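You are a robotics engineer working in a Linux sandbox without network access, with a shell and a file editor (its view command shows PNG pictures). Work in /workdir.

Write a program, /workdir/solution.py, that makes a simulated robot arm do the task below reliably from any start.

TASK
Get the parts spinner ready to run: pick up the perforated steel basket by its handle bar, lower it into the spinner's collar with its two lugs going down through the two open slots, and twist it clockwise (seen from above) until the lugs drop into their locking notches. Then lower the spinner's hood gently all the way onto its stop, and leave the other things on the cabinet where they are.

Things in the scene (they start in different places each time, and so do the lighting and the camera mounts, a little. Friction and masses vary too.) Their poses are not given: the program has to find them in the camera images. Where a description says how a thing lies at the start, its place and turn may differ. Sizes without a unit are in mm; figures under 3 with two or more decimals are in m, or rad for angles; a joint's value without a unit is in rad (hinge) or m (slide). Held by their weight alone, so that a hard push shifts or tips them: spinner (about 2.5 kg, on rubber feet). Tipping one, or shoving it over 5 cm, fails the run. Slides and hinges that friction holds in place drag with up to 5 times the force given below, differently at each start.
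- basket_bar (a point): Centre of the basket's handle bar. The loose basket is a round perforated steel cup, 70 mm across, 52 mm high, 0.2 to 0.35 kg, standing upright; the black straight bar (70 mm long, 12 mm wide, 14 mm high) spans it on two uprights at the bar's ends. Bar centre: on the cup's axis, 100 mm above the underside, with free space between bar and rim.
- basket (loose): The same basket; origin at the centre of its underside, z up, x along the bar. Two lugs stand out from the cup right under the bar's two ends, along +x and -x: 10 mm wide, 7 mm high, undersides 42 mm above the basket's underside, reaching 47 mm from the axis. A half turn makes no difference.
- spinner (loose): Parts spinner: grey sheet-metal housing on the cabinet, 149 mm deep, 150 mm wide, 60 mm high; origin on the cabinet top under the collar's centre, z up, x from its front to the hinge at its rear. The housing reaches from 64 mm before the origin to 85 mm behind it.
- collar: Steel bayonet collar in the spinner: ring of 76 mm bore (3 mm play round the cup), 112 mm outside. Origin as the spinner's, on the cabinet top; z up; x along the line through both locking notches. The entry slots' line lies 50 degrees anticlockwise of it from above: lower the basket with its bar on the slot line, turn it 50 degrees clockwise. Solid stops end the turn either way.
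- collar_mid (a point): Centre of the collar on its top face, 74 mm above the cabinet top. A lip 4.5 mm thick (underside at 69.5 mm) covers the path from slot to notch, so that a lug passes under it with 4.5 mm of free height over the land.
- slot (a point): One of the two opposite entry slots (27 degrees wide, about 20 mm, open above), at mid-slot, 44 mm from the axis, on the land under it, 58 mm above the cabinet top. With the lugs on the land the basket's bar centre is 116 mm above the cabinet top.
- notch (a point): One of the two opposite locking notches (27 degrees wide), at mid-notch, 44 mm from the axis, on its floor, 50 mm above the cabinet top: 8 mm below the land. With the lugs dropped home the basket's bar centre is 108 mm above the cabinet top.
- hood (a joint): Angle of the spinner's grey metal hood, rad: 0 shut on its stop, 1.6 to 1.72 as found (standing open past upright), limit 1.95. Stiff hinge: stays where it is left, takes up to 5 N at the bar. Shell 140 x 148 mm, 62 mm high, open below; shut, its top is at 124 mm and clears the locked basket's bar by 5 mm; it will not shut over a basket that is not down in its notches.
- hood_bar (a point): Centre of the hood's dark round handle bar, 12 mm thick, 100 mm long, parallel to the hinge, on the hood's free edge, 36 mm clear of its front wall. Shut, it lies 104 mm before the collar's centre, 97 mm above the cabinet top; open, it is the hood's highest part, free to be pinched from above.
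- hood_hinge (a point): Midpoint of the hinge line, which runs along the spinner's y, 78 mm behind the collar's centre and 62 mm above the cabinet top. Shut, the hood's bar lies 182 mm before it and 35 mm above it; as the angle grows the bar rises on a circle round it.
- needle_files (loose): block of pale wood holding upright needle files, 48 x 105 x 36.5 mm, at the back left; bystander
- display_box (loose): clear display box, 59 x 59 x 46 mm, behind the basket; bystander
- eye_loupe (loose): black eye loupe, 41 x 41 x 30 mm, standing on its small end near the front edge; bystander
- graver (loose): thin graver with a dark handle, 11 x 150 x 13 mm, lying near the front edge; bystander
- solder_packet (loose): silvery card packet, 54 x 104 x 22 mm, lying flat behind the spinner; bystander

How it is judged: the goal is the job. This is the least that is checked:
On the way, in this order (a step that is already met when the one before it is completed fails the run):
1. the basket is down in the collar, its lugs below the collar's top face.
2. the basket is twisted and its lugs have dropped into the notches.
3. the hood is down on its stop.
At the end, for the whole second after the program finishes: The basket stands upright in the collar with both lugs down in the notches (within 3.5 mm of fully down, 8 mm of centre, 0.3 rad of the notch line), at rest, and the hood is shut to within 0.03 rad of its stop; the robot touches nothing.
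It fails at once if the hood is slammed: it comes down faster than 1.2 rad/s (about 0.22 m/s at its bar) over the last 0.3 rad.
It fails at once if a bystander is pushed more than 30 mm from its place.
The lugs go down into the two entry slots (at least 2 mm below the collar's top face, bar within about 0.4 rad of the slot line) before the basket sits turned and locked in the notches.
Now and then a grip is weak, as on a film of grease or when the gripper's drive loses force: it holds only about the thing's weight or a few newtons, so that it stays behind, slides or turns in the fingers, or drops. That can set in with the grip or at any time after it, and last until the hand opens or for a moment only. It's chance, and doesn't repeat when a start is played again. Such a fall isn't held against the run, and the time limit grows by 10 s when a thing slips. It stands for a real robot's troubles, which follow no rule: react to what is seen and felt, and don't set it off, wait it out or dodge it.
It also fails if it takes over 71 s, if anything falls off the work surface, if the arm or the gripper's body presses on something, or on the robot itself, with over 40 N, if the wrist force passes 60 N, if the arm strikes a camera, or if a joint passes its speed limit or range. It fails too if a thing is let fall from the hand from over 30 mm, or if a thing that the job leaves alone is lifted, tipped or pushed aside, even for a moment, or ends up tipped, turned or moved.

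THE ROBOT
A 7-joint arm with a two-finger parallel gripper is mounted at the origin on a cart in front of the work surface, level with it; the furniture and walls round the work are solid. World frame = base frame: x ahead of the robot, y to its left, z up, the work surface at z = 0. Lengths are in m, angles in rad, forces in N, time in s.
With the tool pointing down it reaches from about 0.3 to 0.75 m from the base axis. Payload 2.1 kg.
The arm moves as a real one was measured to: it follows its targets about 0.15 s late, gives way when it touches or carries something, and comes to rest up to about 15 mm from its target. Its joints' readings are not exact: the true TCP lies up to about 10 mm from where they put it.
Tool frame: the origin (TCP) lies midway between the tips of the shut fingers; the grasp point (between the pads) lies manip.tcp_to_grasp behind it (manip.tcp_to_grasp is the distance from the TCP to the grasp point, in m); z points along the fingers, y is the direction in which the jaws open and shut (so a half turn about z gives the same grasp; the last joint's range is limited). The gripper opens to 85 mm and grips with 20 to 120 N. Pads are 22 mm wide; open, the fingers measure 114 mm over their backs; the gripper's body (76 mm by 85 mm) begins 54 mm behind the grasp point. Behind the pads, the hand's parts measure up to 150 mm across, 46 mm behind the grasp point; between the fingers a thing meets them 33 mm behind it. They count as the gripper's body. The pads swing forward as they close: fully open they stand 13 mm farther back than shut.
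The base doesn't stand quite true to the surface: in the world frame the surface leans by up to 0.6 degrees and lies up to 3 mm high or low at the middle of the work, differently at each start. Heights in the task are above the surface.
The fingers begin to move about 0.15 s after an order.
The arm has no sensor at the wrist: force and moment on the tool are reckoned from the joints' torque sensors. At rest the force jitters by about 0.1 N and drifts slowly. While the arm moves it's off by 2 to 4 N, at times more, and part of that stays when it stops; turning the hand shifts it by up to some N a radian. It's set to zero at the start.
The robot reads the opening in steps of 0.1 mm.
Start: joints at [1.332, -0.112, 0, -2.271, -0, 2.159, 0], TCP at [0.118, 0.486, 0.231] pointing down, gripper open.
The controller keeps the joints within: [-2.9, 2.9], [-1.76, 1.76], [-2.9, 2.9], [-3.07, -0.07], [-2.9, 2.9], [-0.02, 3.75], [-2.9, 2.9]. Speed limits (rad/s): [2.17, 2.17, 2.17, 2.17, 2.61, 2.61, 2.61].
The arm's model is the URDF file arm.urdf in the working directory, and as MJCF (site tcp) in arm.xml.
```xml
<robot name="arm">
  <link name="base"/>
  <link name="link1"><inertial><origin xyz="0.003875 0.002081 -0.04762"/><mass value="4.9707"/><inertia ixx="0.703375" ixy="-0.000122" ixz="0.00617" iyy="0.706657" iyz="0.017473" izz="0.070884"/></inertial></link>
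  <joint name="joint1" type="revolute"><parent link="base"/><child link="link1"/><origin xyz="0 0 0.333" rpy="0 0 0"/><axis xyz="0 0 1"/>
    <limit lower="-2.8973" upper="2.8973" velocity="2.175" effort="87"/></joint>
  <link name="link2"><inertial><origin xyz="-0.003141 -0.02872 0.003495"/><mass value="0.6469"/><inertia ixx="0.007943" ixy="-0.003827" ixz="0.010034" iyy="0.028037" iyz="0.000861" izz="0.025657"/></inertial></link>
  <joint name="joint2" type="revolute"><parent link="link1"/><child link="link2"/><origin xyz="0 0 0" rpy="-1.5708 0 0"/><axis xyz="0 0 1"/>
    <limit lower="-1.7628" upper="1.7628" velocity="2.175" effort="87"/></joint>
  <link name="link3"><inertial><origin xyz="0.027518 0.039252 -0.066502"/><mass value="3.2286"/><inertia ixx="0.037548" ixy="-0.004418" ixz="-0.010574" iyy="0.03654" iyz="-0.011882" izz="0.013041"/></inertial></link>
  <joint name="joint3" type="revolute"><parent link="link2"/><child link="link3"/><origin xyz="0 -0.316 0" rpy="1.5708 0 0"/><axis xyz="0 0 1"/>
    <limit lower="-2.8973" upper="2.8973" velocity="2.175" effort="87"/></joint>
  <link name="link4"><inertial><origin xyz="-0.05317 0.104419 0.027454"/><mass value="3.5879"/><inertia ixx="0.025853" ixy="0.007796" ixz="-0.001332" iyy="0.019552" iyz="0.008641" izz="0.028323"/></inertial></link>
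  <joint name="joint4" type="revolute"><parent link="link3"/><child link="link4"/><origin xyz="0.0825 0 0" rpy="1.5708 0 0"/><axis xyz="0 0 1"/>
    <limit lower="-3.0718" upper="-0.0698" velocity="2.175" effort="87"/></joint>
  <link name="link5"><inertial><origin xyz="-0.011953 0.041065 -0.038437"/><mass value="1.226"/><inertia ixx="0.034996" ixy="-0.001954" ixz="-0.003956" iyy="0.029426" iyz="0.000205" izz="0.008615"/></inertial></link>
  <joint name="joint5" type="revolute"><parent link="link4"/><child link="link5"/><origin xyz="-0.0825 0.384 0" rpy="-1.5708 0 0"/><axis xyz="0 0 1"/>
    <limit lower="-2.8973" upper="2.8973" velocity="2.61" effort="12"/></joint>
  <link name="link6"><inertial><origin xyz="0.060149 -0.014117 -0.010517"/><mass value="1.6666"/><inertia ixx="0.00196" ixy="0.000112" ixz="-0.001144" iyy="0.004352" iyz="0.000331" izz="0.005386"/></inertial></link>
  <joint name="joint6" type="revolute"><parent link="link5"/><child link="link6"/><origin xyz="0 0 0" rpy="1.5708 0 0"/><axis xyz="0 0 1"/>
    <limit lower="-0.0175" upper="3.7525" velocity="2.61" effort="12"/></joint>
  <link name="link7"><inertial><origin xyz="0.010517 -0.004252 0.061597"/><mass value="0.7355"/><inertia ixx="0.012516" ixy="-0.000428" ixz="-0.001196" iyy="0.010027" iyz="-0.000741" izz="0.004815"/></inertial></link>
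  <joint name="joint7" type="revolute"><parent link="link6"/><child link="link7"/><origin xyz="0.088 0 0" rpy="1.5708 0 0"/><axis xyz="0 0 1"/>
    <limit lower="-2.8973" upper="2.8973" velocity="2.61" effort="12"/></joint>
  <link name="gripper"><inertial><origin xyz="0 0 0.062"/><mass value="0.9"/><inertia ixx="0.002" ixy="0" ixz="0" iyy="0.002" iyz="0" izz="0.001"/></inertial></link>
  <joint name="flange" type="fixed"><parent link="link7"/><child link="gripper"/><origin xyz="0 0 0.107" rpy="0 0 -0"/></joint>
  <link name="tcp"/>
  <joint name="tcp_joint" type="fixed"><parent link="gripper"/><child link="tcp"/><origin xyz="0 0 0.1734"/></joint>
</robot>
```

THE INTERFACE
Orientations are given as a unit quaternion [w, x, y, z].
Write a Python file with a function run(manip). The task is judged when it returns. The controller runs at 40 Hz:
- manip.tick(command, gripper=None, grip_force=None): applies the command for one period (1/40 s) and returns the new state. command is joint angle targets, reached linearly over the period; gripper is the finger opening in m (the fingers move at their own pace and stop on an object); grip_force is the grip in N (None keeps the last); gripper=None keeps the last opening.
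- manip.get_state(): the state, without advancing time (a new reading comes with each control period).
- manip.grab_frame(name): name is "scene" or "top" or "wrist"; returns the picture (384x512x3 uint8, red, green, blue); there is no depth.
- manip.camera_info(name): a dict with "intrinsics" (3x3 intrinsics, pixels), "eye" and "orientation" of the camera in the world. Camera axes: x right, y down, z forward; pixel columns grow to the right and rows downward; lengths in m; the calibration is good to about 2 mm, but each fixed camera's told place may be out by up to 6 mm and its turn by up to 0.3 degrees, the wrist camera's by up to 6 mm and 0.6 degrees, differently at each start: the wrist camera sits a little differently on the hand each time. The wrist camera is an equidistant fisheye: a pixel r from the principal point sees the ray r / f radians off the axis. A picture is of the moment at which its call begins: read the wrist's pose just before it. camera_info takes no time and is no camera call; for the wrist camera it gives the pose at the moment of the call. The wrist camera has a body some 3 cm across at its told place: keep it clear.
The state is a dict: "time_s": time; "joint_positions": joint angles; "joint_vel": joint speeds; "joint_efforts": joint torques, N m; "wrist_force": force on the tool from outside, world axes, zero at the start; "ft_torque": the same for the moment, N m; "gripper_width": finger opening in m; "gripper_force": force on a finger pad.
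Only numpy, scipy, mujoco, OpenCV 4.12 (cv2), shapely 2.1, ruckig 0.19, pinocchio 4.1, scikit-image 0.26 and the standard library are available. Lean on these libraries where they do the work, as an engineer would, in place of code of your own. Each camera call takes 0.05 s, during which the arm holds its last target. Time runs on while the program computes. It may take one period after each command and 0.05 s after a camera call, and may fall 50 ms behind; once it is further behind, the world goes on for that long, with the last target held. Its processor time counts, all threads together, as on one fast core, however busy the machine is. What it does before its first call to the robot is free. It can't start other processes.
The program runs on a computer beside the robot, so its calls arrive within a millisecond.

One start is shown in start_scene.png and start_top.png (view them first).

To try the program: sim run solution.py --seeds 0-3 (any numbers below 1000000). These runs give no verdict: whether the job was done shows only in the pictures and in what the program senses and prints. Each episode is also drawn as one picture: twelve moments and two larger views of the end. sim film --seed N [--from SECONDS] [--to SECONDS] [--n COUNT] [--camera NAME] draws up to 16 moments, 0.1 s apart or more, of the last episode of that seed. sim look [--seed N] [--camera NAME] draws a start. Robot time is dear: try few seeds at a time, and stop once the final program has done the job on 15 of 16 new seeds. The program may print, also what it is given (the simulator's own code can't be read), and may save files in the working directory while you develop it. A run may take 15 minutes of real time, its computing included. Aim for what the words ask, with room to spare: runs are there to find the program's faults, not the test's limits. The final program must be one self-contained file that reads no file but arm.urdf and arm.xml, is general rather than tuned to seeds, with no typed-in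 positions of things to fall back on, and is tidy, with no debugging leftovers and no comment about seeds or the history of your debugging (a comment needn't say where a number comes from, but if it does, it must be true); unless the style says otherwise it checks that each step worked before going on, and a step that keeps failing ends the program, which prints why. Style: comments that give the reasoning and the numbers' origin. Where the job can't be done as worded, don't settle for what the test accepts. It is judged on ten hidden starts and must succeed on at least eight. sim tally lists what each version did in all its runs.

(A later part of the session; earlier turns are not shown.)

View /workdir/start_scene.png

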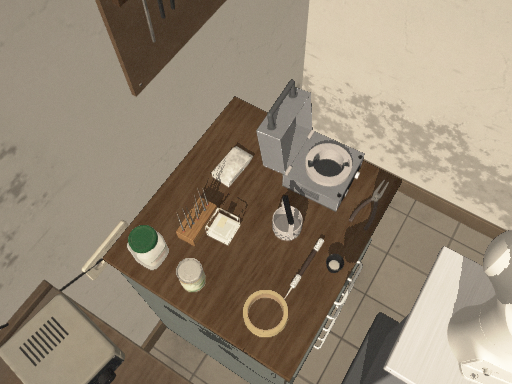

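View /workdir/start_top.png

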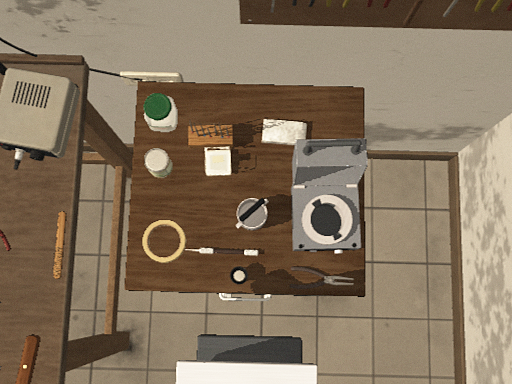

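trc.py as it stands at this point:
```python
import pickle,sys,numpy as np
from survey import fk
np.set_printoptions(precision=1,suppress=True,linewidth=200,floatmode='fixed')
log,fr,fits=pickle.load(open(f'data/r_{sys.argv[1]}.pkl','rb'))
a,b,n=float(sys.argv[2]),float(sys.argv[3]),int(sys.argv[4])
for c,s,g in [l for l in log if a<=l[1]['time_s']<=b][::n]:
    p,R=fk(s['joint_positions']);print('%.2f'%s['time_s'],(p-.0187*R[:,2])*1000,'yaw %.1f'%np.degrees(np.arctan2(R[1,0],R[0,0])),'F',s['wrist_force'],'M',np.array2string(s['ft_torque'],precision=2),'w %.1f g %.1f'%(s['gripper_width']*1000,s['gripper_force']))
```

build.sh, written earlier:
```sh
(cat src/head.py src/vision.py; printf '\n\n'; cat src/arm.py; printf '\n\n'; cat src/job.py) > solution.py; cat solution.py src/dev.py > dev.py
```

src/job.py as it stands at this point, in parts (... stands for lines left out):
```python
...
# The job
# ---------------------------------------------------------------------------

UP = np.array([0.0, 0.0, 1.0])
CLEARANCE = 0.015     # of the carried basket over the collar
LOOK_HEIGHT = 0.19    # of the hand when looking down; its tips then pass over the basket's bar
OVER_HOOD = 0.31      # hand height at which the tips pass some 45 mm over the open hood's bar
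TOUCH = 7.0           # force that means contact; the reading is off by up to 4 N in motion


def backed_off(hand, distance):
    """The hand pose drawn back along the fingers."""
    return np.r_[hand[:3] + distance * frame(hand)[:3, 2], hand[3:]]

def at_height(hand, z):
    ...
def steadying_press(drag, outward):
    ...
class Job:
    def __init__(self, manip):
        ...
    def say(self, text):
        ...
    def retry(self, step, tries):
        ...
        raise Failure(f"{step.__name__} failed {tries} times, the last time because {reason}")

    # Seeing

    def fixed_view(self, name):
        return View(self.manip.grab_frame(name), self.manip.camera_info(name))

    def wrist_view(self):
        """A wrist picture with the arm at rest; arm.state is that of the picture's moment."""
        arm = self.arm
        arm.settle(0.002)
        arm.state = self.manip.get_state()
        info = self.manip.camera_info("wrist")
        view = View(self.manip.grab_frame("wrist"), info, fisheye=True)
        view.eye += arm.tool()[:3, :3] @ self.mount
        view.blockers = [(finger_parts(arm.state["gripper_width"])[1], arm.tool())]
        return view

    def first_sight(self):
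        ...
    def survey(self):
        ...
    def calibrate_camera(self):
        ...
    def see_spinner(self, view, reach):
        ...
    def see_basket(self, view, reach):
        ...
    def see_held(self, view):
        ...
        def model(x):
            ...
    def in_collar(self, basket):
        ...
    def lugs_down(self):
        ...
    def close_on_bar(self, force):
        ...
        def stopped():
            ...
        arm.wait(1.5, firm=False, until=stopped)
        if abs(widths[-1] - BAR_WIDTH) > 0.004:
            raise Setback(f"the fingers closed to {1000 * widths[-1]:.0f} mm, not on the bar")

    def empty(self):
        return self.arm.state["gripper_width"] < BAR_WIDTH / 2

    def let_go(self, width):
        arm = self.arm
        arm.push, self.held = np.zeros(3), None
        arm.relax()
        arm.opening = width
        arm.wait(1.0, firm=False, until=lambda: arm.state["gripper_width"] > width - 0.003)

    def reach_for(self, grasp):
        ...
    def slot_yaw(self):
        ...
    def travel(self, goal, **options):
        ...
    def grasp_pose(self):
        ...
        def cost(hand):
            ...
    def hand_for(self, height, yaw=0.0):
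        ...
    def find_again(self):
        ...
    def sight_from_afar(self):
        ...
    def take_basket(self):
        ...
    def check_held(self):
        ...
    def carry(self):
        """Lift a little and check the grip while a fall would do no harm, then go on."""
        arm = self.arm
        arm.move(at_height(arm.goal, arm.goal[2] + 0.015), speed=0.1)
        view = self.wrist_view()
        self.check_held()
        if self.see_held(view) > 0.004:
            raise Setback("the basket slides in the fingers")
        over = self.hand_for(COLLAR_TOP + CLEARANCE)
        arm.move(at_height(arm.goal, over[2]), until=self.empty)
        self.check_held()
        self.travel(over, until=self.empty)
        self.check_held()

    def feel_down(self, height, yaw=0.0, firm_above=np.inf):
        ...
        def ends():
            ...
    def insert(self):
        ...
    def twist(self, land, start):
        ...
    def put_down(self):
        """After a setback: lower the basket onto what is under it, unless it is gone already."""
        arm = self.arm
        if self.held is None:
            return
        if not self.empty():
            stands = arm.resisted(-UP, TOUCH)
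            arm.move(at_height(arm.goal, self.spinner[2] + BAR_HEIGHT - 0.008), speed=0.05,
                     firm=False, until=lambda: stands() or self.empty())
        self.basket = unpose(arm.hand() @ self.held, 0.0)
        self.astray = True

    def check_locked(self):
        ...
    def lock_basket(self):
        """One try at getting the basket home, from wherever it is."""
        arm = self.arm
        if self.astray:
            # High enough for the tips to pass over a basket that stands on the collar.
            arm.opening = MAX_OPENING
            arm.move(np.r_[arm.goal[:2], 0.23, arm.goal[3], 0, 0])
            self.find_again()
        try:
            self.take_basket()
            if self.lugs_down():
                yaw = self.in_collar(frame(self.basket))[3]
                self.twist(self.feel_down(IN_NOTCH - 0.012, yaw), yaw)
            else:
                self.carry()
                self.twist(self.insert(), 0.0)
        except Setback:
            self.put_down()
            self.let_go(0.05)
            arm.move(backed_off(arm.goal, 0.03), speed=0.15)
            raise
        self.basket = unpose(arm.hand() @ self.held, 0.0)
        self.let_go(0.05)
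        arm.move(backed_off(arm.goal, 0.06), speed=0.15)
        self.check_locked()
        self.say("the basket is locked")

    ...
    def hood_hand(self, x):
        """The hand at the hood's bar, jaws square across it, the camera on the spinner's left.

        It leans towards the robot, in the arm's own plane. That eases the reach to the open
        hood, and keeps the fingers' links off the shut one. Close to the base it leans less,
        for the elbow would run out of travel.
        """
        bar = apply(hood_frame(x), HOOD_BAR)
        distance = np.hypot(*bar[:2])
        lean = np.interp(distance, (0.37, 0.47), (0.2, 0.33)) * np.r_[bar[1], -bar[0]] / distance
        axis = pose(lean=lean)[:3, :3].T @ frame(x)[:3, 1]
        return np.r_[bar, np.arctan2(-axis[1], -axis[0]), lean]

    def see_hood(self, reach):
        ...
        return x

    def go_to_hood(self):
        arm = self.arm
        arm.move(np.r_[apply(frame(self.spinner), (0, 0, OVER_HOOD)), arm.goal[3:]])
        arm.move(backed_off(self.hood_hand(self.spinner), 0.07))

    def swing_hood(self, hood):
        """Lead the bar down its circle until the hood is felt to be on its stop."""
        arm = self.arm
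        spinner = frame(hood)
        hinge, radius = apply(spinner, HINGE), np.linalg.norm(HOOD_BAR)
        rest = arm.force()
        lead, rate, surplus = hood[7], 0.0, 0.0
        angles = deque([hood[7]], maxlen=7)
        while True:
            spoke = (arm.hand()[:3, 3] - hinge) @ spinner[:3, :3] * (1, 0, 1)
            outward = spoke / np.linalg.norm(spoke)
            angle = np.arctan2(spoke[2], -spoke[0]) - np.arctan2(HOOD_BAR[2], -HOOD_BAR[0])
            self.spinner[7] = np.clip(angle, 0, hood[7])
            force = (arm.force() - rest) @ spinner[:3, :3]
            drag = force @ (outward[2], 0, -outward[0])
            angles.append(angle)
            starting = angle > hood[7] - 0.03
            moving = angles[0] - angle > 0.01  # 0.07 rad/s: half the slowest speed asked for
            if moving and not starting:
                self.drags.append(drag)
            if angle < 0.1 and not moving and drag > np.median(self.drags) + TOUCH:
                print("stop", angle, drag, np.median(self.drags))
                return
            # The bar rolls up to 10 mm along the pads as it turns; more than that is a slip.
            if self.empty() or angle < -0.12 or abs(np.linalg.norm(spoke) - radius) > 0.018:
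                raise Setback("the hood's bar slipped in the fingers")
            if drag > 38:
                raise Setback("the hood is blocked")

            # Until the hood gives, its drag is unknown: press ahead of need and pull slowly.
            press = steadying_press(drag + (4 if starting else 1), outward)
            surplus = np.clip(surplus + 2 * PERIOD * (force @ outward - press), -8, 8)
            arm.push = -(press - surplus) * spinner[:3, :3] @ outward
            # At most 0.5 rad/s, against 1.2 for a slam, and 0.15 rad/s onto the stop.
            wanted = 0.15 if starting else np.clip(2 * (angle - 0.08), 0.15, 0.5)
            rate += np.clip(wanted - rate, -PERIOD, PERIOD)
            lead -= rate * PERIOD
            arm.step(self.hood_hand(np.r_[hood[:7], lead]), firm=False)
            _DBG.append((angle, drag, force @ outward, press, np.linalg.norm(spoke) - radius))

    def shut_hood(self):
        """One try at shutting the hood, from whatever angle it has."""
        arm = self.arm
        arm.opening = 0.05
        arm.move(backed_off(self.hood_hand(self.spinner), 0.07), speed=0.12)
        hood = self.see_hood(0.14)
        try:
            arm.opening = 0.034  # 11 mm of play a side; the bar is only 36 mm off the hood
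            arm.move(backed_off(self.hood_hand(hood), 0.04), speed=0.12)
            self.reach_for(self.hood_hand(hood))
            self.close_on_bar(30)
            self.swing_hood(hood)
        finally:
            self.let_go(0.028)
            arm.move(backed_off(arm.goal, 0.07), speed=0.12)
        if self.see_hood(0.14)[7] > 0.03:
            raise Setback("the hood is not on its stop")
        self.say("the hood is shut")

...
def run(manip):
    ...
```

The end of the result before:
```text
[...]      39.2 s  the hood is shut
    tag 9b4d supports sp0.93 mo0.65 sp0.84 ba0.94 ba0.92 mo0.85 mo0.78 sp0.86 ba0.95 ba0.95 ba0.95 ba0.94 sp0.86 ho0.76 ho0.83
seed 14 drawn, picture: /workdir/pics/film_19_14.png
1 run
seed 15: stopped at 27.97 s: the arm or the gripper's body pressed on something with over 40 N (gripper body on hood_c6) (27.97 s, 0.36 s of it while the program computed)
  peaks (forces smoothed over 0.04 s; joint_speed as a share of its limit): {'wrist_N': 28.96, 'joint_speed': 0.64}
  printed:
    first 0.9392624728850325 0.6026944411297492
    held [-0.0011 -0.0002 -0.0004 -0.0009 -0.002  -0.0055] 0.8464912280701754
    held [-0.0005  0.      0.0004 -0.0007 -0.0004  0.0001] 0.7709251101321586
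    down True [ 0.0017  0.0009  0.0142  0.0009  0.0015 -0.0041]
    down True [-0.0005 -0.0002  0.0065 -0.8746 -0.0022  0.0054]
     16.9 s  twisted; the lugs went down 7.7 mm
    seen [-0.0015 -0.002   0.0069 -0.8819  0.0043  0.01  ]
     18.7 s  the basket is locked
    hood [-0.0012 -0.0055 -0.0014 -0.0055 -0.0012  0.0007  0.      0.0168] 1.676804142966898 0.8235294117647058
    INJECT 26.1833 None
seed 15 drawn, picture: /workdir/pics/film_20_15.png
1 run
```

```bash
cd /workdir; sim film --seed 15 --from 26 --to 27.95 --n 8 --camera wrist; python trc.py 716b 17.5 21 4; python trc.py 24ed 9.3 11.4 2; python trc.py 24ed 23 29.5 6
```

```text
picture: /workdir/pics/part_1_15.png
17.50 [ 549.1 -171.6  117.4] yaw 27.1 F [1.7 4.1 1.5] M [-0.10  0.31 -0.42] w 40.0 g 0.0
17.60 [ 549.1 -171.6  117.4] yaw 27.1 F [1.7 3.8 1.7] M [-0.10  0.29 -0.41] w 34.0 g 0.0
17.70 [ 549.1 -171.6  117.4] yaw 27.1 F [1.8 3.8 1.6] M [-0.10  0.29 -0.39] w 19.3 g 0.0
17.80 [ 549.2 -171.6  117.5] yaw 27.1 F [1.6 3.4 2.8] M [-0.08  0.22 -0.31] w 11.0 g 59.3
17.90 [ 549.2 -171.6  117.5] yaw 27.1 F [1.3 3.6 1.1] M [-0.13  0.21 -0.41] w 11.0 g 58.9
18.00 [ 549.3 -171.6  117.6] yaw 27.1 F [ 1.1  3.4 -0.3] M [-0.12  0.26 -0.39] w 11.3 g 44.9
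18.10 [ 549.3 -171.7  117.5] yaw 27.1 F [0.9 3.7 1.9] M [-0.06  0.44 -0.39] w 11.9 g 8.9
18.20 [ 549.5 -171.7  116.9] yaw 27.1 F [0.7 3.6 2.8] M [ 0.11  0.39 -0.28] w 11.9 g 8.5
18.30 [ 549.2 -171.6  115.0] yaw 27.1 F [1.4 3.7 2.1] M [ 0.06  0.27 -0.37] w 11.9 g 8.4
18.40 [ 549.0 -171.5  111.9] yaw 27.1 F [1.0 3.4 1.8] M [ 0.01  0.23 -0.32] w 11.9 g 8.5
18.50 [ 548.7 -171.6  108.0] yaw 27.1 F [2.7 1.7 1.8] M [0.05 0.26 0.04] w 11.9 g 8.4
18.60 [ 548.5 -171.8  104.3] yaw 27.1 F [2.2 2.6 1.8] M [ 0.00  0.35 -0.17] w 11.9 g 7.6
18.70 [ 548.4 -171.8  102.5] yaw 27.1 F [3.1 2.3 1.4] M [ 0.01  0.28 -0.06] w 11.9 g 7.0
18.80 [ 548.4 -171.8  102.5] yaw 27.1 F [2.9 2.1 0.8] M [ 0.01  0.25 -0.06] w 11.9 g 6.9
18.90 [ 548.4 -171.8  102.5] yaw 27.1 F [3.0 2.3 1.1] M [ 0.00  0.27 -0.07] w 11.9 g 8.0
19.00 [ 548.4 -171.8  102.5] yaw 27.1 F [2.9 2.2 0.9] M [ 0.00  0.27 -0.06] w 11.9 g 8.3
19.10 [ 548.4 -171.8  101.8] yaw 27.1 F [3.1 1.7 1.7] M [0.05 0.22 0.01] w 11.9 g 8.2
19.20 [ 548.6 -171.9   99.9] yaw 27.1 F [2.7 2.0 1.7] M [ 0.01  0.27 -0.05] w 11.9 g 8.2
19.30 [ 548.6 -171.9   98.7] yaw 27.1 F [3.0 2.4 1.5] M [-0.01  0.24 -0.09] w 11.9 g 8.2
19.40 [ 548.5 -171.8   98.6] yaw 27.1 F [3.0 2.6 1.6] M [ 0.03  0.15 -0.11] w 11.9 g 8.3
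19.50 [ 548.5 -171.8   98.6] yaw 27.1 F [3.1 2.5 1.4] M [-0.02  0.23 -0.11] w 11.9 g 8.3
19.60 [ 548.5 -171.8   98.6] yaw 27.1 F [2.8 2.7 1.5] M [-0.01  0.28 -0.15] w 11.9 g 8.3
19.70 [ 548.5 -171.8   98.6] yaw 27.1 F [3.0 3.0 1.1] M [ 0.00  0.21 -0.17] w 11.9 g 8.2
19.80 [ 548.5 -171.8   98.6] yaw 27.1 F [2.9 2.6 1.3] M [-0.03  0.28 -0.14] w 11.9 g 8.3
19.90 [ 548.5 -171.8   98.6] yaw 27.1 F [3.0 2.6 1.3] M [-0.06  0.26 -0.15] w 25.1 g 0.0
20.00 [ 548.5 -171.8   98.6] yaw 27.1 F [3.0 2.3 1.4] M [-0.06  0.25 -0.14] w 40.1 g 0.0
20.10 [ 548.5 -171.8   98.6] yaw 27.1 F [3.1 2.4 1.3] M [-0.07  0.25 -0.16] w 50.0 g 0.0
20.20 [ 548.5 -171.8   98.7] yaw 27.1 F [2.8 2.1 0.7] M [-0.06  0.28 -0.11] w 50.0 g 0.0
20.30 [ 549.3 -172.1  101.5] yaw 27.1 F [ 3.4  3.5 -1.0] M [ 0.02  0.09 -0.24] w 50.0 g 0.0
20.40 [ 549.8 -172.3  109.8] yaw 27.0 F [3.8 2.1 0.0] M [-0.00  0.12 -0.09] w 50.0 g 0.0
20.50 [ 549.8 -172.4  120.4] yaw 27.0 F [ 3.0  1.6 -0.1] M [ 0.06 -0.00 -0.06] w 50.0 g 0.0
20.60 [ 549.3 -172.1  128.2] yaw 27.0 F [ 2.0  2.2 -0.4] M [ 0.11 -0.13 -0.19] w 50.0 g 0.0
20.70 [ 548.8 -171.8  130.0] yaw 27.0 F [ 2.7  1.0 -0.6] M [ 0.06 -0.05  0.03] w 50.0 g 0.0
20.80 [ 548.5 -171.6  129.4] yaw 27.0 F [ 2.8  0.4 -1.3] M [ 0.07 -0.01  0.16] w 50.0 g 0.0
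20.90 [ 548.3 -171.6  130.8] yaw 27.1 F [ 2.7  0.8 -1.5] M [0.04 0.03 0.08] w 59.5 g 0.0
21.00 [ 548.3 -171.8  138.7] yaw 27.1 F [ 1.7  1.8 -2.7] M [ 0.09 -0.06 -0.14] w 73.6 g 0.0
9.31 [541.1 -78.0 193.4] yaw -15.7 F [-0.6  2.6 -2.1] M [-0.38 -0.21  0.42] w 11.0 g 58.4
9.36 [542.1 -85.6 193.5] yaw -12.0 F [-1.8  2.2 -3.0] M [-0.47 -0.34  0.53] w 11.0 g 58.4
9.41 [543.1 -93.2 193.5] yaw -8.4 F [-2.3  2.6 -3.6] M [-0.63 -0.35  0.59] w 11.0 g 58.4
9.46 [ 544.1 -100.8  193.5] yaw -4.7 F [-1.1  1.1 -2.1] M [-0.08 -0.23  0.27] w 11.0 g 58.4
9.51 [ 545.1 -108.3  193.5] yaw -1.0 F [-1.2  1.4 -3.2] M [-0.34 -0.19  0.32] w 11.0 g 58.4
9.56 [ 546.0 -115.8  193.5] yaw 2.8 F [-1.8  3.5 -2.3] M [-0.66 -0.42  0.56] w 11.0 g 58.4
9.61 [ 547.1 -123.2  193.5] yaw 6.5 F [-1.2  3.8 -2.9] M [-0.84 -0.25  0.44] w 11.0 g 58.4
9.66 [ 548.1 -130.6  193.4] yaw 10.2 F [-0.9  2.6 -2.6] M [-0.61 -0.19  0.30] w 11.0 g 58.4
9.71 [ 549.3 -137.7  193.7] yaw 13.7 F [-2.6  2.4  0.3] M [-0.51 -0.50  0.56] w 15.6 g 0.0
9.76 [ 550.6 -144.2  194.7] yaw 16.8 F [-2.4 -0.4 -0.0] M [-0.53 -0.28  0.47] w 16.0 g 0.0
9.81 [ 551.6 -149.6  195.8] yaw 19.4 F [-0.2  4.4 -2.1] M [ 0.16 -0.26  0.20] w 10.5 g 42.2
9.86 [ 551.8 -153.5  195.8] yaw 21.5 F [-1.7  0.6 -1.9] M [-0.35 -0.47  0.39] w 9.9 g 60.2
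9.91 [ 551.7 -156.3  195.1] yaw 23.0 F [-1.3  0.0 -2.3] M [-0.40 -0.25  0.26] w 9.9 g 60.0
9.96 [ 551.5 -157.9  194.0] yaw 24.0 F [-2.4  2.7 -2.6] M [-0.85 -0.54  0.45] w 9.9 g 60.0
10.01 [ 551.3 -158.4  193.0] yaw 24.4 F [-1.9  2.9 -2.3] M [-0.80 -0.39  0.34] w 9.9 g 53.8
10.06 [ 551.1 -158.4  192.2] yaw 24.5 F [-1.1  1.8 -3.3] M [-0.66 -0.29  0.21] w 9.5 g 58.5
10.11 [ 551.1 -158.3  191.7] yaw 24.5 F [-1.7  2.5 -3.7] M [-0.71 -0.43  0.32] w 9.5 g 58.6
10.16 [ 551.0 -158.4  191.6] yaw 24.5 F [-1.3  2.5 -3.5] M [-0.72 -0.23  0.22] w 9.5 g 58.6
10.21 [ 551.2 -158.4  191.8] yaw 24.5 F [-1.2  2.6 -3.6] M [-0.74 -0.27  0.21] w 9.5 g 58.6
10.26 [ 551.4 -158.5  192.0] yaw 24.5 F [-1.2  3.0 -4.3] M [-0.88 -0.23  0.21] w 9.5 g 58.6
10.36 [ 551.8 -158.6  192.4] yaw 24.5 F [-1.3  2.5 -3.8] M [-0.75 -0.26  0.24] w 9.5 g 58.6
10.41 [ 552.0 -158.6  192.6] yaw 24.5 F [-1.2  2.3 -3.6] M [-0.66 -0.24  0.20] w 9.5 g 58.6
10.46 [ 552.1 -158.7  192.8] yaw 24.5 F [-1.4  2.4 -3.9] M [-0.72 -0.25  0.23] w 9.5 g 58.6
10.51 [ 552.5 -158.8  193.2] yaw 24.5 F [-1.8  1.8 -4.5] M [-0.63 -0.33  0.28] w 9.5 g 58.6
10.56 [ 552.9 -158.9  194.3] yaw 24.5 F [-1.8  1.3 -3.8] M [-0.35 -0.38  0.34] w 9.5 g 58.6
10.61 [ 553.2 -159.0  196.3] yaw 24.5 F [-1.7  2.2 -4.6] M [-0.70 -0.31  0.27] w 9.5 g 58.6
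10.66 [ 553.5 -159.1  199.2] yaw 24.3 F [-0.9  1.4 -4.2] M [-0.55 -0.15  0.15] w 9.5 g 58.6
10.71 [ 553.7 -159.2  202.4] yaw 24.2 F [-2.5  0.4 -2.4] M [-0.02 -0.49  0.43] w 9.5 g 58.6
10.76 [ 553.7 -159.2  205.8] yaw 24.1 F [-2.4 -0.0 -2.2] M [ 0.04 -0.50  0.46] w 9.5 g 58.6
10.81 [ 553.6 -159.3  208.9] yaw 23.9 F [-1.7  0.5 -2.5] M [-0.16 -0.34  0.32] w 9.5 g 58.6
10.86 [ 553.4 -159.3  211.3] yaw 23.8 F [-2.1 -0.6 -2.9] M [-0.02 -0.48  0.42] w 9.5 g 58.6
10.91 [ 553.1 -159.4  212.7] yaw 23.8 F [-3.2 -0.7 -3.2] M [ 0.02 -0.65  0.60] w 9.5 g 58.6
10.96 [ 552.9 -159.4  213.2] yaw 23.7 F [-3.0 -0.9 -3.3] M [ 0.07 -0.50  0.51] w 9.5 g 58.6
11.01 [ 552.8 -159.4  213.1] yaw 23.8 F [-2.6 -0.9 -3.8] M [-0.04 -0.66  0.55] w 9.5 g 58.6
11.06 [ 552.6 -159.4  212.8] yaw 23.8 F [-2.3 -0.1 -4.0] M [-0.18 -0.45  0.42] w 9.5 g 58.6
11.11 [ 552.4 -159.3  212.6] yaw 23.8 F [-2.1  0.3 -3.9] M [-0.22 -0.40  0.39] w 9.5 g 58.6
11.16 [ 552.3 -159.1  212.5] yaw 23.8 F [-2.7 -0.6 -4.0] M [-0.04 -0.53  0.50] w 9.5 g 58.6
11.21 [ 552.3 -159.0  212.5] yaw 23.8 F [-2.3 -0.9 -4.4] M [-0.04 -0.50  0.45] w 9.5 g 58.6
11.26 [ 552.3 -158.9  212.5] yaw 23.8 F [-2.3 -1.1 -4.2] M [-0.01 -0.50  0.47] w 9.5 g 58.6
11.31 [ 552.3 -158.8  212.4] yaw 23.8 F [-2.8 -0.9 -3.7] M [ 0.04 -0.57  0.53] w 9.5 g 58.6
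11.36 [ 552.2 -158.7  212.2] yaw 23.8 F [-2.6 -0.9 -3.6] M [ 0.07 -0.63  0.52] w 9.5 g 58.6
23.01 [ 671.6 -173.7  267.4] yaw -95.9 F [-0.3  1.2  1.7] M [-0.13  0.41  0.08] w 34.0 g 0.0
23.16 [ 675.4 -174.7  254.0] yaw -95.8 F [ 0.0  0.8 -0.0] M [0.05 0.67 0.08] w 34.0 g 0.0
23.31 [ 678.8 -175.6  244.7] yaw -95.8 F [ 0.4 -0.1  0.5] M [0.15 0.55 0.00] w 34.0 g 0.0
23.46 [ 679.8 -175.8  244.3] yaw -95.9 F [-0.6  0.3  1.3] M [ 0.11  0.37 -0.01] w 34.0 g 0.0
23.61 [ 680.1 -175.9  244.6] yaw -95.8 F [-0.2  0.5  1.0] M [0.06 0.50 0.03] w 34.0 g 0.0
23.76 [ 680.1 -175.9  244.6] yaw -95.8 F [0.3 0.7 0.2] M [0.05 0.69 0.08] w 20.7 g 0.0
23.91 [ 679.7 -175.8  244.2] yaw -95.8 F [-1.5  1.2  0.6] M [-0.02  1.28  0.11] w 10.9 g 29.7
24.06 [ 679.5 -175.8  244.3] yaw -95.8 F [ 0.7  1.0 -0.8] M [-0.13  0.92  0.15] w 10.9 g 29.5
24.21 [ 679.0 -175.8  244.0] yaw -95.9 F [5.9 1.3 2.2] M [-0.28 -0.69  0.25] w 10.9 g 29.7
24.36 [ 678.3 -175.6  243.4] yaw -95.9 F [11.8  1.0 12.4] M [-0.55 -2.54  0.34] w 10.9 g 30.5
24.51 [ 675.6 -175.3  243.6] yaw -95.9 F [14.2  0.2 19.0] M [-0.39 -3.52  0.35] w 10.9 g 31.1
24.66 [ 671.7 -174.9  244.6] yaw -95.9 F [14.2  1.5 20.3] M [-0.72 -3.79  0.47] w 10.9 g 31.2
24.81 [ 666.5 -174.3  246.4] yaw -95.9 F [12.2  1.5 12.5] M [-0.42 -3.01  0.39] w 10.9 g 30.4
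24.96 [ 656.9 -173.2  248.4] yaw -95.9 F [13.2  3.0 11.1] M [-0.43 -2.50  0.59] w 10.9 g 30.3
25.11 [ 643.2 -171.5  250.5] yaw -95.9 F [ 9.5  2.3 14.1] M [-0.25 -3.10  0.38] w 10.9 g 30.1
25.26 [ 629.7 -169.9  251.8] yaw -95.9 F [7.9 1.9 9.7] M [ 0.37 -2.11  0.31] w 10.9 g 29.9
25.41 [ 616.7 -168.4  252.0] yaw -95.9 F [8.3 3.0 7.2] M [ 0.24 -1.86  0.43] w 10.9 g 29.4
25.56 [ 603.6 -166.8  251.1] yaw -95.9 F [7.7 4.5 8.9] M [-0.02 -1.90  0.55] w 10.9 g 29.2
25.71 [ 590.5 -165.2  249.3] yaw -95.9 F [ 6.2  4.0 10.0] M [ 0.32 -2.07  0.45] w 10.9 g 29.1
25.86 [ 577.5 -163.7  246.6] yaw -95.9 F [6.2 5.6 7.1] M [ 0.20 -1.73  0.63] w 10.9 g 29.1
26.01 [ 564.7 -162.1  242.9] yaw -95.9 F [ 6.1  5.3 10.3] M [ 0.55 -1.28  0.65] w 10.9 g 29.3
26.16 [ 552.2 -160.6  238.2] yaw -95.9 F [ 7.8  4.3 10.3] M [ 1.00 -1.00  0.66] w 10.9 g 29.2
26.31 [ 539.7 -159.1  232.0] yaw -95.9 F [ 2.7  6.1 11.5] M [ 1.21 -0.78  0.61] w 10.9 g 30.4
26.46 [ 528.0 -157.7  225.0] yaw -96.0 F [3.8 6.1 9.8] M [ 1.22 -0.90  0.63] w 10.9 g 30.3
26.61 [ 516.5 -156.3  217.5] yaw -95.9 F [5.2 6.6 8.9] M [ 1.11 -1.35  0.71] w 10.9 g 29.7
26.76 [ 505.2 -154.9  208.7] yaw -95.9 F [4.4 7.4 7.4] M [ 1.42 -0.79  0.79] w 10.9 g 29.6
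26.91 [ 494.5 -153.6  198.3] yaw -95.9 F [ 1.7  7.7 12.2] M [ 1.62 -0.29  0.71] w 10.9 g 30.3
27.06 [ 484.3 -152.3  186.2] yaw -96.0 F [3.5 9.2 7.8] M [ 1.42 -0.70  0.83] w 10.9 g 30.2
27.21 [ 475.8 -151.2  174.1] yaw -96.0 F [5.0 9.2 6.6] M [ 1.39 -0.89  0.87] w 10.9 g 30.4
27.36 [ 468.2 -150.2  161.1] yaw -96.0 F [4.9 9.5 5.4] M [ 1.66 -0.52  0.90] w 10.9 g 30.6
27.51 [ 461.5 -149.5  147.5] yaw -96.0 F [ 2.0 10.0  7.6] M [ 1.85 -0.63  0.84] w 10.9 g 31.1
27.66 [ 456.9 -149.3  136.4] yaw -96.0 F [0.9 9.7 7.6] M [ 1.57 -1.00  0.78] w 10.9 g 31.3
27.81 [ 454.4 -149.2  129.3] yaw -95.9 F [2.1 9.3 6.5] M [ 1.51 -0.69  0.81] w 10.9 g 31.4
27.96 [ 452.9 -149.0  124.6] yaw -96.0 F [2.0 8.8 7.0] M [ 1.64 -0.73  0.78] w 10.9 g 31.5
28.11 [ 451.7 -148.8  120.5] yaw -96.0 F [2.1 7.7 7.6] M [ 1.96 -0.69  0.65] w 10.9 g 31.6
28.26 [ 450.6 -148.7  116.1] yaw -96.0 F [1.3 9.3 8.0] M [ 1.50 -0.72  0.78] w 10.9 g 31.7
28.41 [ 449.5 -148.5  111.8] yaw -96.0 F [1.7 8.2 6.8] M [ 1.86 -0.48  0.71] w 10.9 g 31.8
28.56 [ 448.6 -148.4  107.5] yaw -96.1 F [2.3 9.0 8.2] M [ 1.58 -0.24  0.83] w 10.9 g 31.9
28.71 [ 447.8 -148.3  103.2] yaw -96.1 F [2.0 8.1 7.7] M [ 1.87 -0.08  0.76] w 10.9 g 32.0
28.86 [ 447.1 -148.1   98.9] yaw -96.1 F [-1.1 10.0 12.3] M [1.65 0.08 0.83] w 10.9 g 32.9
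29.01 [ 447.1 -148.1   98.7] yaw -96.1 F [-1.1 11.0 14.7] M [1.67 0.09 0.91] w 10.9 g 32.8
29.16 [ 447.2 -148.0   99.0] yaw -96.1 F [1.3 7.1 6.4] M [0.91 0.14 0.66] w 10.9 g 32.1
29.31 [ 447.4 -147.8   99.2] yaw -96.1 F [1.3 3.8 1.3] M [0.16 0.35 0.38] w 10.9 g 31.6
29.46 [ 447.4 -147.8   99.2] yaw -96.1 F [1.1 3.4 1.3] M [0.06 0.38 0.33] w 10.9 g 31.6
```

View /workdir/pics/part_1_15.png

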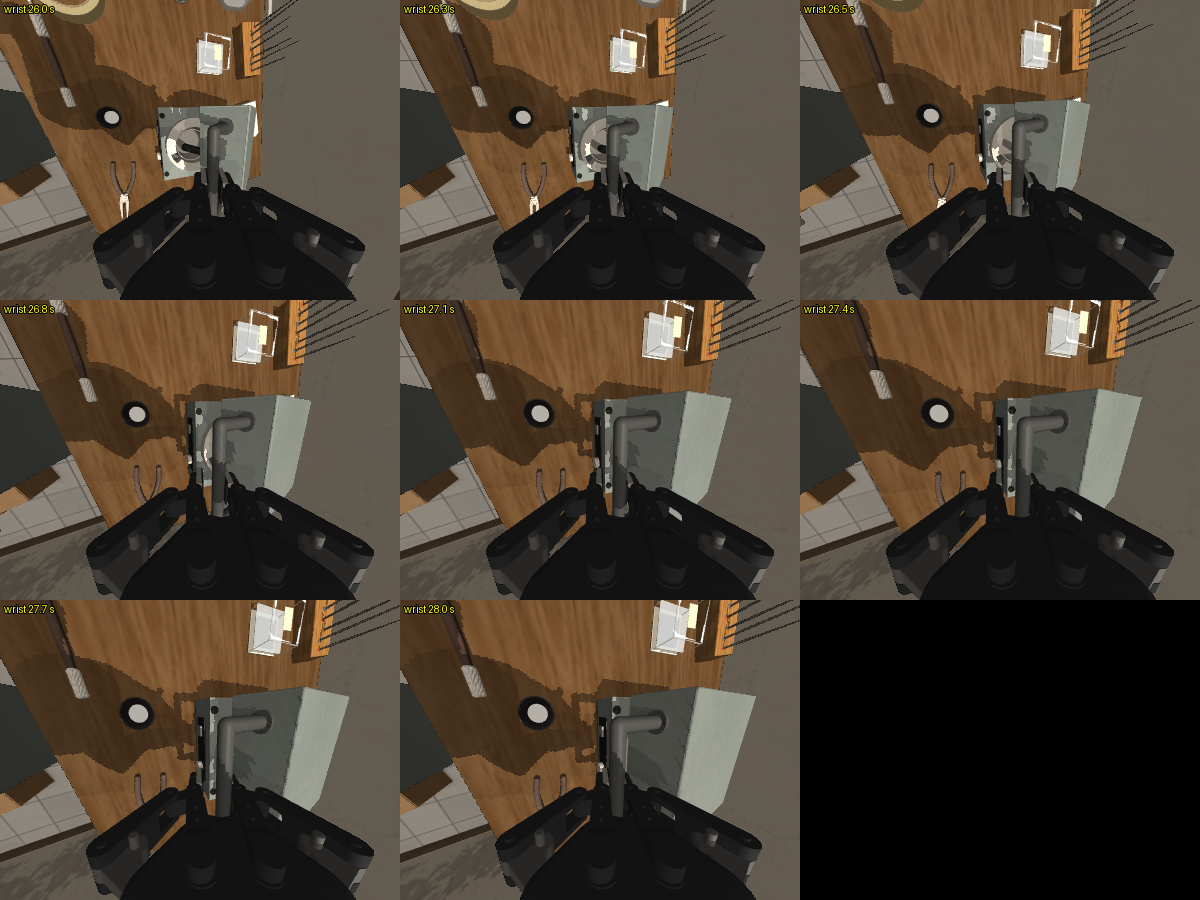

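```bash
cd /workdir; python - <<'E'
def sub(s,a,b):
    assert s.count(a)==1,(s.count(a),a); return s.replace(a,b)
def cut(s,a,b,new):
    i=s.index(a);j=s.index(b,i); return s[:i]+new+s[j:]
s=open('src/job.py').read()
s=cut(s,"    def wrist_view(","        info = ",'''    def wrist_view(self, at_rest=True):
        """A wrist picture; arm.state is then that of the picture's moment."""
        arm = self.arm
        if at_rest:
            arm.settle(0.002)
        arm.state = self.manip.get_state()
''')
s=sub(s,"    def let_go(",'''    def slack(self):
        """The pads have lost half their force, or have closed past the bar's widest part."""
        state = self.arm.state
        return (state["gripper_force"] < self.arm.grip / 2
                or state["gripper_width"] < BAR_WIDTH - 0.002)

    def let_go(''')
s=cut(s,"        arm.move(at_height(arm.goal, arm.goal[2] + 0.015)","        self.travel(over",'''        arm.move(at_height(arm.goal, arm.goal[2] + 0.015), speed=0.1, until=self.slack)
        if self.slack() or self.see_held(self.wrist_view()) > 0.004:
            raise Setback("the basket slides in the fingers")
        over = self.hand_for(COLLAR_TOP + CLEARANCE)
        if arm.move(at_height(arm.goal, over[2]), until=self.slack):
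            raise Setback("the grip gave way as the basket rose")
        # Under way there may be other things below, so the collar is the place to set it down.
''')
s=cut(s,"        if not self.empty():\n            stands","        self.basket = unpose",'''        x = self.in_collar(arm.hand() @ self.held)
        # Go only 10 mm past where it should stand: a sliding bar must not reach the links.
        off_axis = np.hypot(*x[:2])
        below = ON_LAND if off_axis < 0.004 else COLLAR_TOP if off_axis < 0.07 else 0.0
        fall = x[2] - below + 0.01
        if fall > 0 and not self.empty():
            stands = arm.resisted(-UP, TOUCH)
            arm.move(at_height(arm.goal, arm.hand()[2, 3] - fall), speed=0.06, firm=False,
                     until=lambda: stands() or self.empty())
''')
s=sub(s,'''                yaw = self.in_collar(frame(self.basket))[3]
                self.twist(self.feel_down(IN_NOTCH - 0.012, yaw), yaw)''','''                height, yaw = self.in_collar(frame(self.basket))[2:4]
                self.twist(self.feel_down(height - 0.014, yaw), yaw)''')
s=sub(s,"        return np.r_[bar, np.arctan2(-axis[1], -axis[0]), lean]","        return backed_off(np.r_[bar, np.arctan2(-axis[1], -axis[0]), lean], HOOD_GRIP)")
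s=sub(s,"TOUCH = 7.0 ","HOOD_GRIP = 0.006     # the hood's bar is gripped this far towards the tips: it rolls inwards\nTOUCH = 7.0 ")
s=cut(s,"    def swing_hood(","    def shut_hood",'''    def left_behind(self, hood, angle):
        """A glance on the move: has the hood stayed more than 0.07 rad (13 mm) behind the hand?"""
        guesses = varied(np.r_[hood[:7], angle], 7, np.arange(-0.02, 0.15, 0.02))
        x, score = search([self.wrist_view(at_rest=False)], hood_model, guesses,
                          shift_grid(0.004, 0.002))
        _GL.append((angle, x[7] - angle, score))
        return x[7] - angle > 0.07

    def swing_hood(self, hood):
        """Lead the bar down its circle until the hood is felt to be on its stop."""
        arm = self.arm
        turn = frame(hood)[:3, :3]
        hinge, radius = apply(frame(hood), HINGE), np.linalg.norm(HOOD_BAR)
        rest = arm.force()
        lead, rate, surplus = hood[7], 0.0, 0.0
        angles = deque([hood[7]], maxlen=7)
        for period in range(round(15 / PERIOD)):
            spoke = (apply(arm.hand(), -HOOD_GRIP * UP) - hinge) @ turn * (1, 0, 1)
            outward = spoke / np.linalg.norm(spoke)
            angle = np.arctan2(spoke[2], -spoke[0]) - np.arctan2(HOOD_BAR[2], -HOOD_BAR[0])
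            angles.append(angle)
            self.spinner[7] = np.clip(angle, 0, hood[7])
            force = (arm.force() - rest) @ turn
            drag = force @ (outward[2], 0, -outward[0])
            starting = angle > hood[7] - 0.03
            moving = angles[0] - angle > 0.01  # 0.07 rad/s: half the slowest speed asked for
            if moving and not starting:
                self.drags.append(drag)
            if angle < 0.1 and not moving and drag > np.median(self.drags) + TOUCH:
                print("stop", angle, drag, np.median(self.drags))
                return
            if drag > 38:
                break
            # A bar that slides up to the links gets pinched hard by them, so let go at once.
            # High up, a slip takes the hand off its circle. Below 1.25 rad the bar's path runs
            # more and more along the fingers, and only the camera can tell.
            if (self.slack() or abs(np.linalg.norm(spoke) - radius) > 0.014 or angle < -0.1
                    or (angle < 1.25 and period % 6 == 0 and self.left_behind(hood, angle))):
                arm.opening = HOOD_RELEASE
                raise Setback("the hood's bar slipped in the fingers")

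            # Until the hood gives, its drag is unknown: press ahead of need and pull slowly.
            press = steadying_press(drag + (4 if starting else 1), outward)
            surplus = np.clip(surplus + 2 * PERIOD * (force @ outward - press), -8, 8)
            arm.push = -(press - surplus) * turn @ outward
            # At most 0.4 rad/s, against 1.2 for a slam, and 0.15 rad/s onto the stop.
            wanted = 0.15 if starting else np.clip(2 * (angle - 0.06), 0.15, 0.4)
            rate += np.clip(wanted - rate, -PERIOD, PERIOD)
            lead -= rate * PERIOD
            arm.step(self.hood_hand(np.r_[hood[:7], lead]), firm=False)
            _DBG.append((angle, drag, force @ outward, press, np.linalg.norm(spoke) - radius))
        raise Setback("the hood is blocked")

''')
s=sub(s,"self.let_go(0.028)","self.let_go(HOOD_RELEASE)")
s=sub(s,"TOUCH = 7.0 ","HOOD_RELEASE = 0.028  # opening that frees the hood's bar yet keeps the finger off the hood\nTOUCH = 7.0 ")
s=sub(s,"_DBG=[]","_DBG=[];_GL=[]")
s+="    if _GL: print('GL',np.round(np.array(_GL).T,2).tolist())\n"
open('src/job.py','w').write(s)
E
sh build.sh
cat >> src/inject.py <<'E'
_tick=_M.tick
def _spoof(s,st):
    if _SPOOF and _ST['t'] is not None and st['time_s']<_ST['t']+_DUR+.4 and _J[0].arm.opening==0: st=dict(st,gripper_force=30.,gripper_width=.011)
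    return st
_M.tick=lambda s,*a:_spoof(s,_tick(s,*a))
_mi=_M.__init__
def _mn(s,m): _mi(s,m); s.get_state=lambda:_spoof(s,m.get_state())
_M.__init__=_mn
_h0=_hook
def _hook(s,g):
    r=_h0(s,g)
    if _SPOOF and g>0 and _ST['t'] is not None: _ST['t']=-100
    return g if _SPOOF and g>0 else r
E
mk(){ (cat dev.py src/inject.py; echo "_COND='$2'; _DUR=$3; _W=$4; _SPOOF=$5") > inj_$1.py; }
mk e "j.held is None and j.spinner[7]<.5" 3 .0125 1
mk b "x is not None and np.hypot(*x[:2])<.09" .4 .02 0
mk f "x is not None and np.hypot(*x[:2])<.16 and x[2]>.08" .4 .02 0
for p in e:15 b:16 f:17; do sim run inj_${p%:*}.py --seeds ${p#*:} | grep -v "^ *\[\+ *-\?[01]\.[0-9 ] "; done
```

```text
seed 15: ran (38.95 s, 0.35 s of it while the program computed)
  peaks (forces smoothed over 0.04 s; joint_speed as a share of its limit): {'wrist_N': 28.61, 'joint_speed': 0.64}
  printed:
    first 0.9392624728850325 0.6026944411297492
    held [-0.0012 -0.0002 -0.0003 -0.0008 -0.0018 -0.0048] 0.8508771929824561
    held [-0.0004  0.0001  0.0004 -0.0008 -0.0004 -0.0004] 0.7709251101321586
    down True [ 0.0016  0.0009  0.0143  0.0012  0.0012 -0.004 ]
    down True [-0.0004 -0.0002  0.0066 -0.8748 -0.0022  0.0051]
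     16.8 s  twisted; the lugs went down 7.7 mm
    seen [-0.0015 -0.002   0.007  -0.8848  0.0043  0.0096]
     18.5 s  the basket is locked
    hood [-0.0011 -0.0057 -0.001  -0.005  -0.0011  0.0006  0.      0.0151] 1.6750665572445986 0.8110236220472441
    INJECT 27.525 None
     31.2 s  the hood's bar slipped in the fingers
    hood [ 0.0003  0.0052 -0.0016 -0.0019 -0.0028  0.001   0.      0.0924] 0.15185910508689562 0.7901234567901234
    stop -0.0005658408039156404 11.455668948805483 3.4465580912694014
    hood [ 0.0004  0.006  -0.0012  0.0017 -0.0023  0.0008  0.      0.0027] 0.0026806706907054113 0.8565400843881856
     37.5 s  the hood is shut
    GL [[1.2, 1.13, 1.07, 1.02, 0.96, 0.91, 0.85, 0.79, 0.73, 0.66, 0.6, 0.53, 0.47, 0.4, 0.32, 0.26, 0.21, 0.17, 0.14, 0.12, 0.1, 0.08, 0.06, 0.15, 0.15, 0.15, 0.13, 0.11, 0.09, 0.07, 0.05, 0.03, 0.01], [0.0, -0.02, -0.02, -0.02, -0.02, 0.0, 0.02, -0.02, -0.02, -0.02, -0.02, -0.02, -0.02, 0.02, -0.02, 0.0, 0.0, 0.02, 0.02, 0.06, 0.06, 0.06, 0.08, -0.02, -0.02, -0.02, 0.0, 0.0, 0.0, 0.0, 0.0, 0.0, 0.0], [0.46, 0.37, 0.32, 0.32, 0.34, 0.33, 0.32, 0.23, 0.25, 0.26, 0.24, 0.24, 0.22, 0.23, 0.23, 0.31, 0.34, 0.32, 0.31, 0.31, 0.31, 0.3, 0.3, 0.45, 0.45, 0.44, 0.43, 0.49, 0.5, 0.5, 0.51, 0.51, 0.55]]
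    tag aa97 supports sp0.94 mo0.65 sp0.86 ba0.88 ba0.90 mo0.85 mo0.77 sp0.88 ba0.95 sp0.92 ho0.81 ho0.79 ho0.86
seed 15 drawn, picture: /workdir/pics/film_21_15.png
1 run
seed 16: ran (50.32 s, 2.74 s of it while the program computed)
  peaks (forces smoothed over 0.04 s; joint_speed as a share of its limit): {'wrist_N': 22.73, 'joint_speed': 0.69}
  printed:
    first 0.9516129032258065 0.5865121237895852
      8.4 s  the basket slides in the fingers
    again (array([ 0.5015,  0.0835,  0.0039, -0.7145, -0.0166, -0.0226]), np.float64(0.939209726443769))
    held [-0.0011  0.0001 -0.0002  0.0004 -0.0003  0.0009] 0.8640350877192983
    INJECT 16.5167 [ 0.0301  0.0846  0.0894 -0.7046 -0.0114 -0.0046]
    held [-0.0043 -0.     -0.017  -0.002  -0.0004  0.0015] 0.30869565217391304
     19.3 s  the basket is not in the hand as it was
    again (array([ 0.559 , -0.0798,  0.0207,  0.6708, -0.0155, -0.0153]), np.float64(0.9325396825396826))
    down True [ 0.0016 -0.0008  0.0153  0.0049 -0.0127 -0.0024]
    down True [ 0.0007 -0.0008  0.0079 -0.8716  0.0001  0.0008]
     28.2 s  twisted; the lugs went down 7.4 mm
    seen [ 0.0009 -0.0016  0.007  -0.8805 -0.001   0.001 ]
     30.0 s  the basket is locked
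    hood [-0.0017 -0.0068 -0.0002 -0.0009  0.001  -0.0002  0.      0.0402] 1.7001683216381642 0.7480916030534351
     40.4 s  the hood's bar slipped in the fingers
    hood [ 0.0014  0.0009 -0.     -0.003  -0.0048 -0.0004  0.     -0.0628] 0.48528286302286294 0.7822878228782287
    stop -0.02161603615579813 12.79362821081527 5.276415745251475
    hood [ 0.001   0.0053  0.0005  0.0041 -0.0051 -0.0008  0.     -0.009 ] -0.00898189907853253 0.8376383763837638
     48.7 s  the hood is shut
    GL [[1.21, 1.14, 1.08, 1.03, 0.97, 0.91, 0.85, 0.79, 0.74, 0.67, 0.62, 0.55, 0.49, 0.49, 0.48, 0.47, 0.45, 0.44, 0.4, 0.34, 0.28, 0.21, 0.17, 0.14, 0.11, 0.09, 0.06, 0.04, 0.01, -0.01, -0.02], [0.0, -0.02, -0.02, -0.02, -0.02, -0.02, -0.02, -0.02, 0.04, 0.06, -0.02, 0.1, 0.0, 0.0, 0.0, 0.0, 0.0, 0.02, 0.0, 0.0, 0.0, 0.0, 0.0, 0.0, 0.0, 0.02, 0.0, 0.02, 0.02, 0.0, 0.02], [0.41, 0.38, 0.37, 0.36, 0.36, 0.35, 0.41, 0.35, 0.34, 0.33, 0.3, 0.31, 0.49, 0.49, 0.48, 0.48, 0.47, 0.46, 0.46, 0.48, 0.49, 0.47, 0.44, 0.42, 0.39, 0.38, 0.38, 0.34, 0.34, 0.39, 0.39]]
    tag 92c8 supports sp0.95 mo0.65 sp0.86 ba0.88 ba0.89 ba0.94 ba0.96 ba0.93 mo0.86 mo0.31 ba0.93 ba0.91 ba0.94 ba0.92 sp0.83 ho0.75 ho0.78 ho0.84
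seed 16 drawn, picture: /workdir/pics/film_22_16.png
1 run
seed 17: ran (19.07 s, 3.42 s of it while the program computed)
  peaks (forces smoothed over 0.04 s; joint_speed as a share of its limit): {'wrist_N': 3.79, 'joint_speed': 0.6}
  printed:
    first 0.8991935483870968 0.6065282377208596
    held [-0.001   0.0003  0.     -0.0017  0.0004 -0.0018] 0.8538812785388128
    INJECT 8.9 [-0.0017  0.1575  0.0891  1.3237 -0.0143 -0.0142]
     11.2 s  the basket slipped out of the fingers
    again (array([ 0.5839, -0.1366,  0.0275,  0.7451,  0.0453, -0.0323]), np.float64(0.5340909090909091))
    again (array([ 0.5776, -0.1242,  0.03  , -0.4307,  0.2418,  0.0559]), np.float64(0.40086206896551724))
     17.6 s  stopped: the basket is not standing anywhere in sight; it may have fallen over
    tag b68d supports sp0.90 mo0.63 sp0.81 ba0.92 ba0.94 mo0.85 ba0.53
seed 17 drawn, picture: /workdir/pics/film_23_17.png
1 run
```

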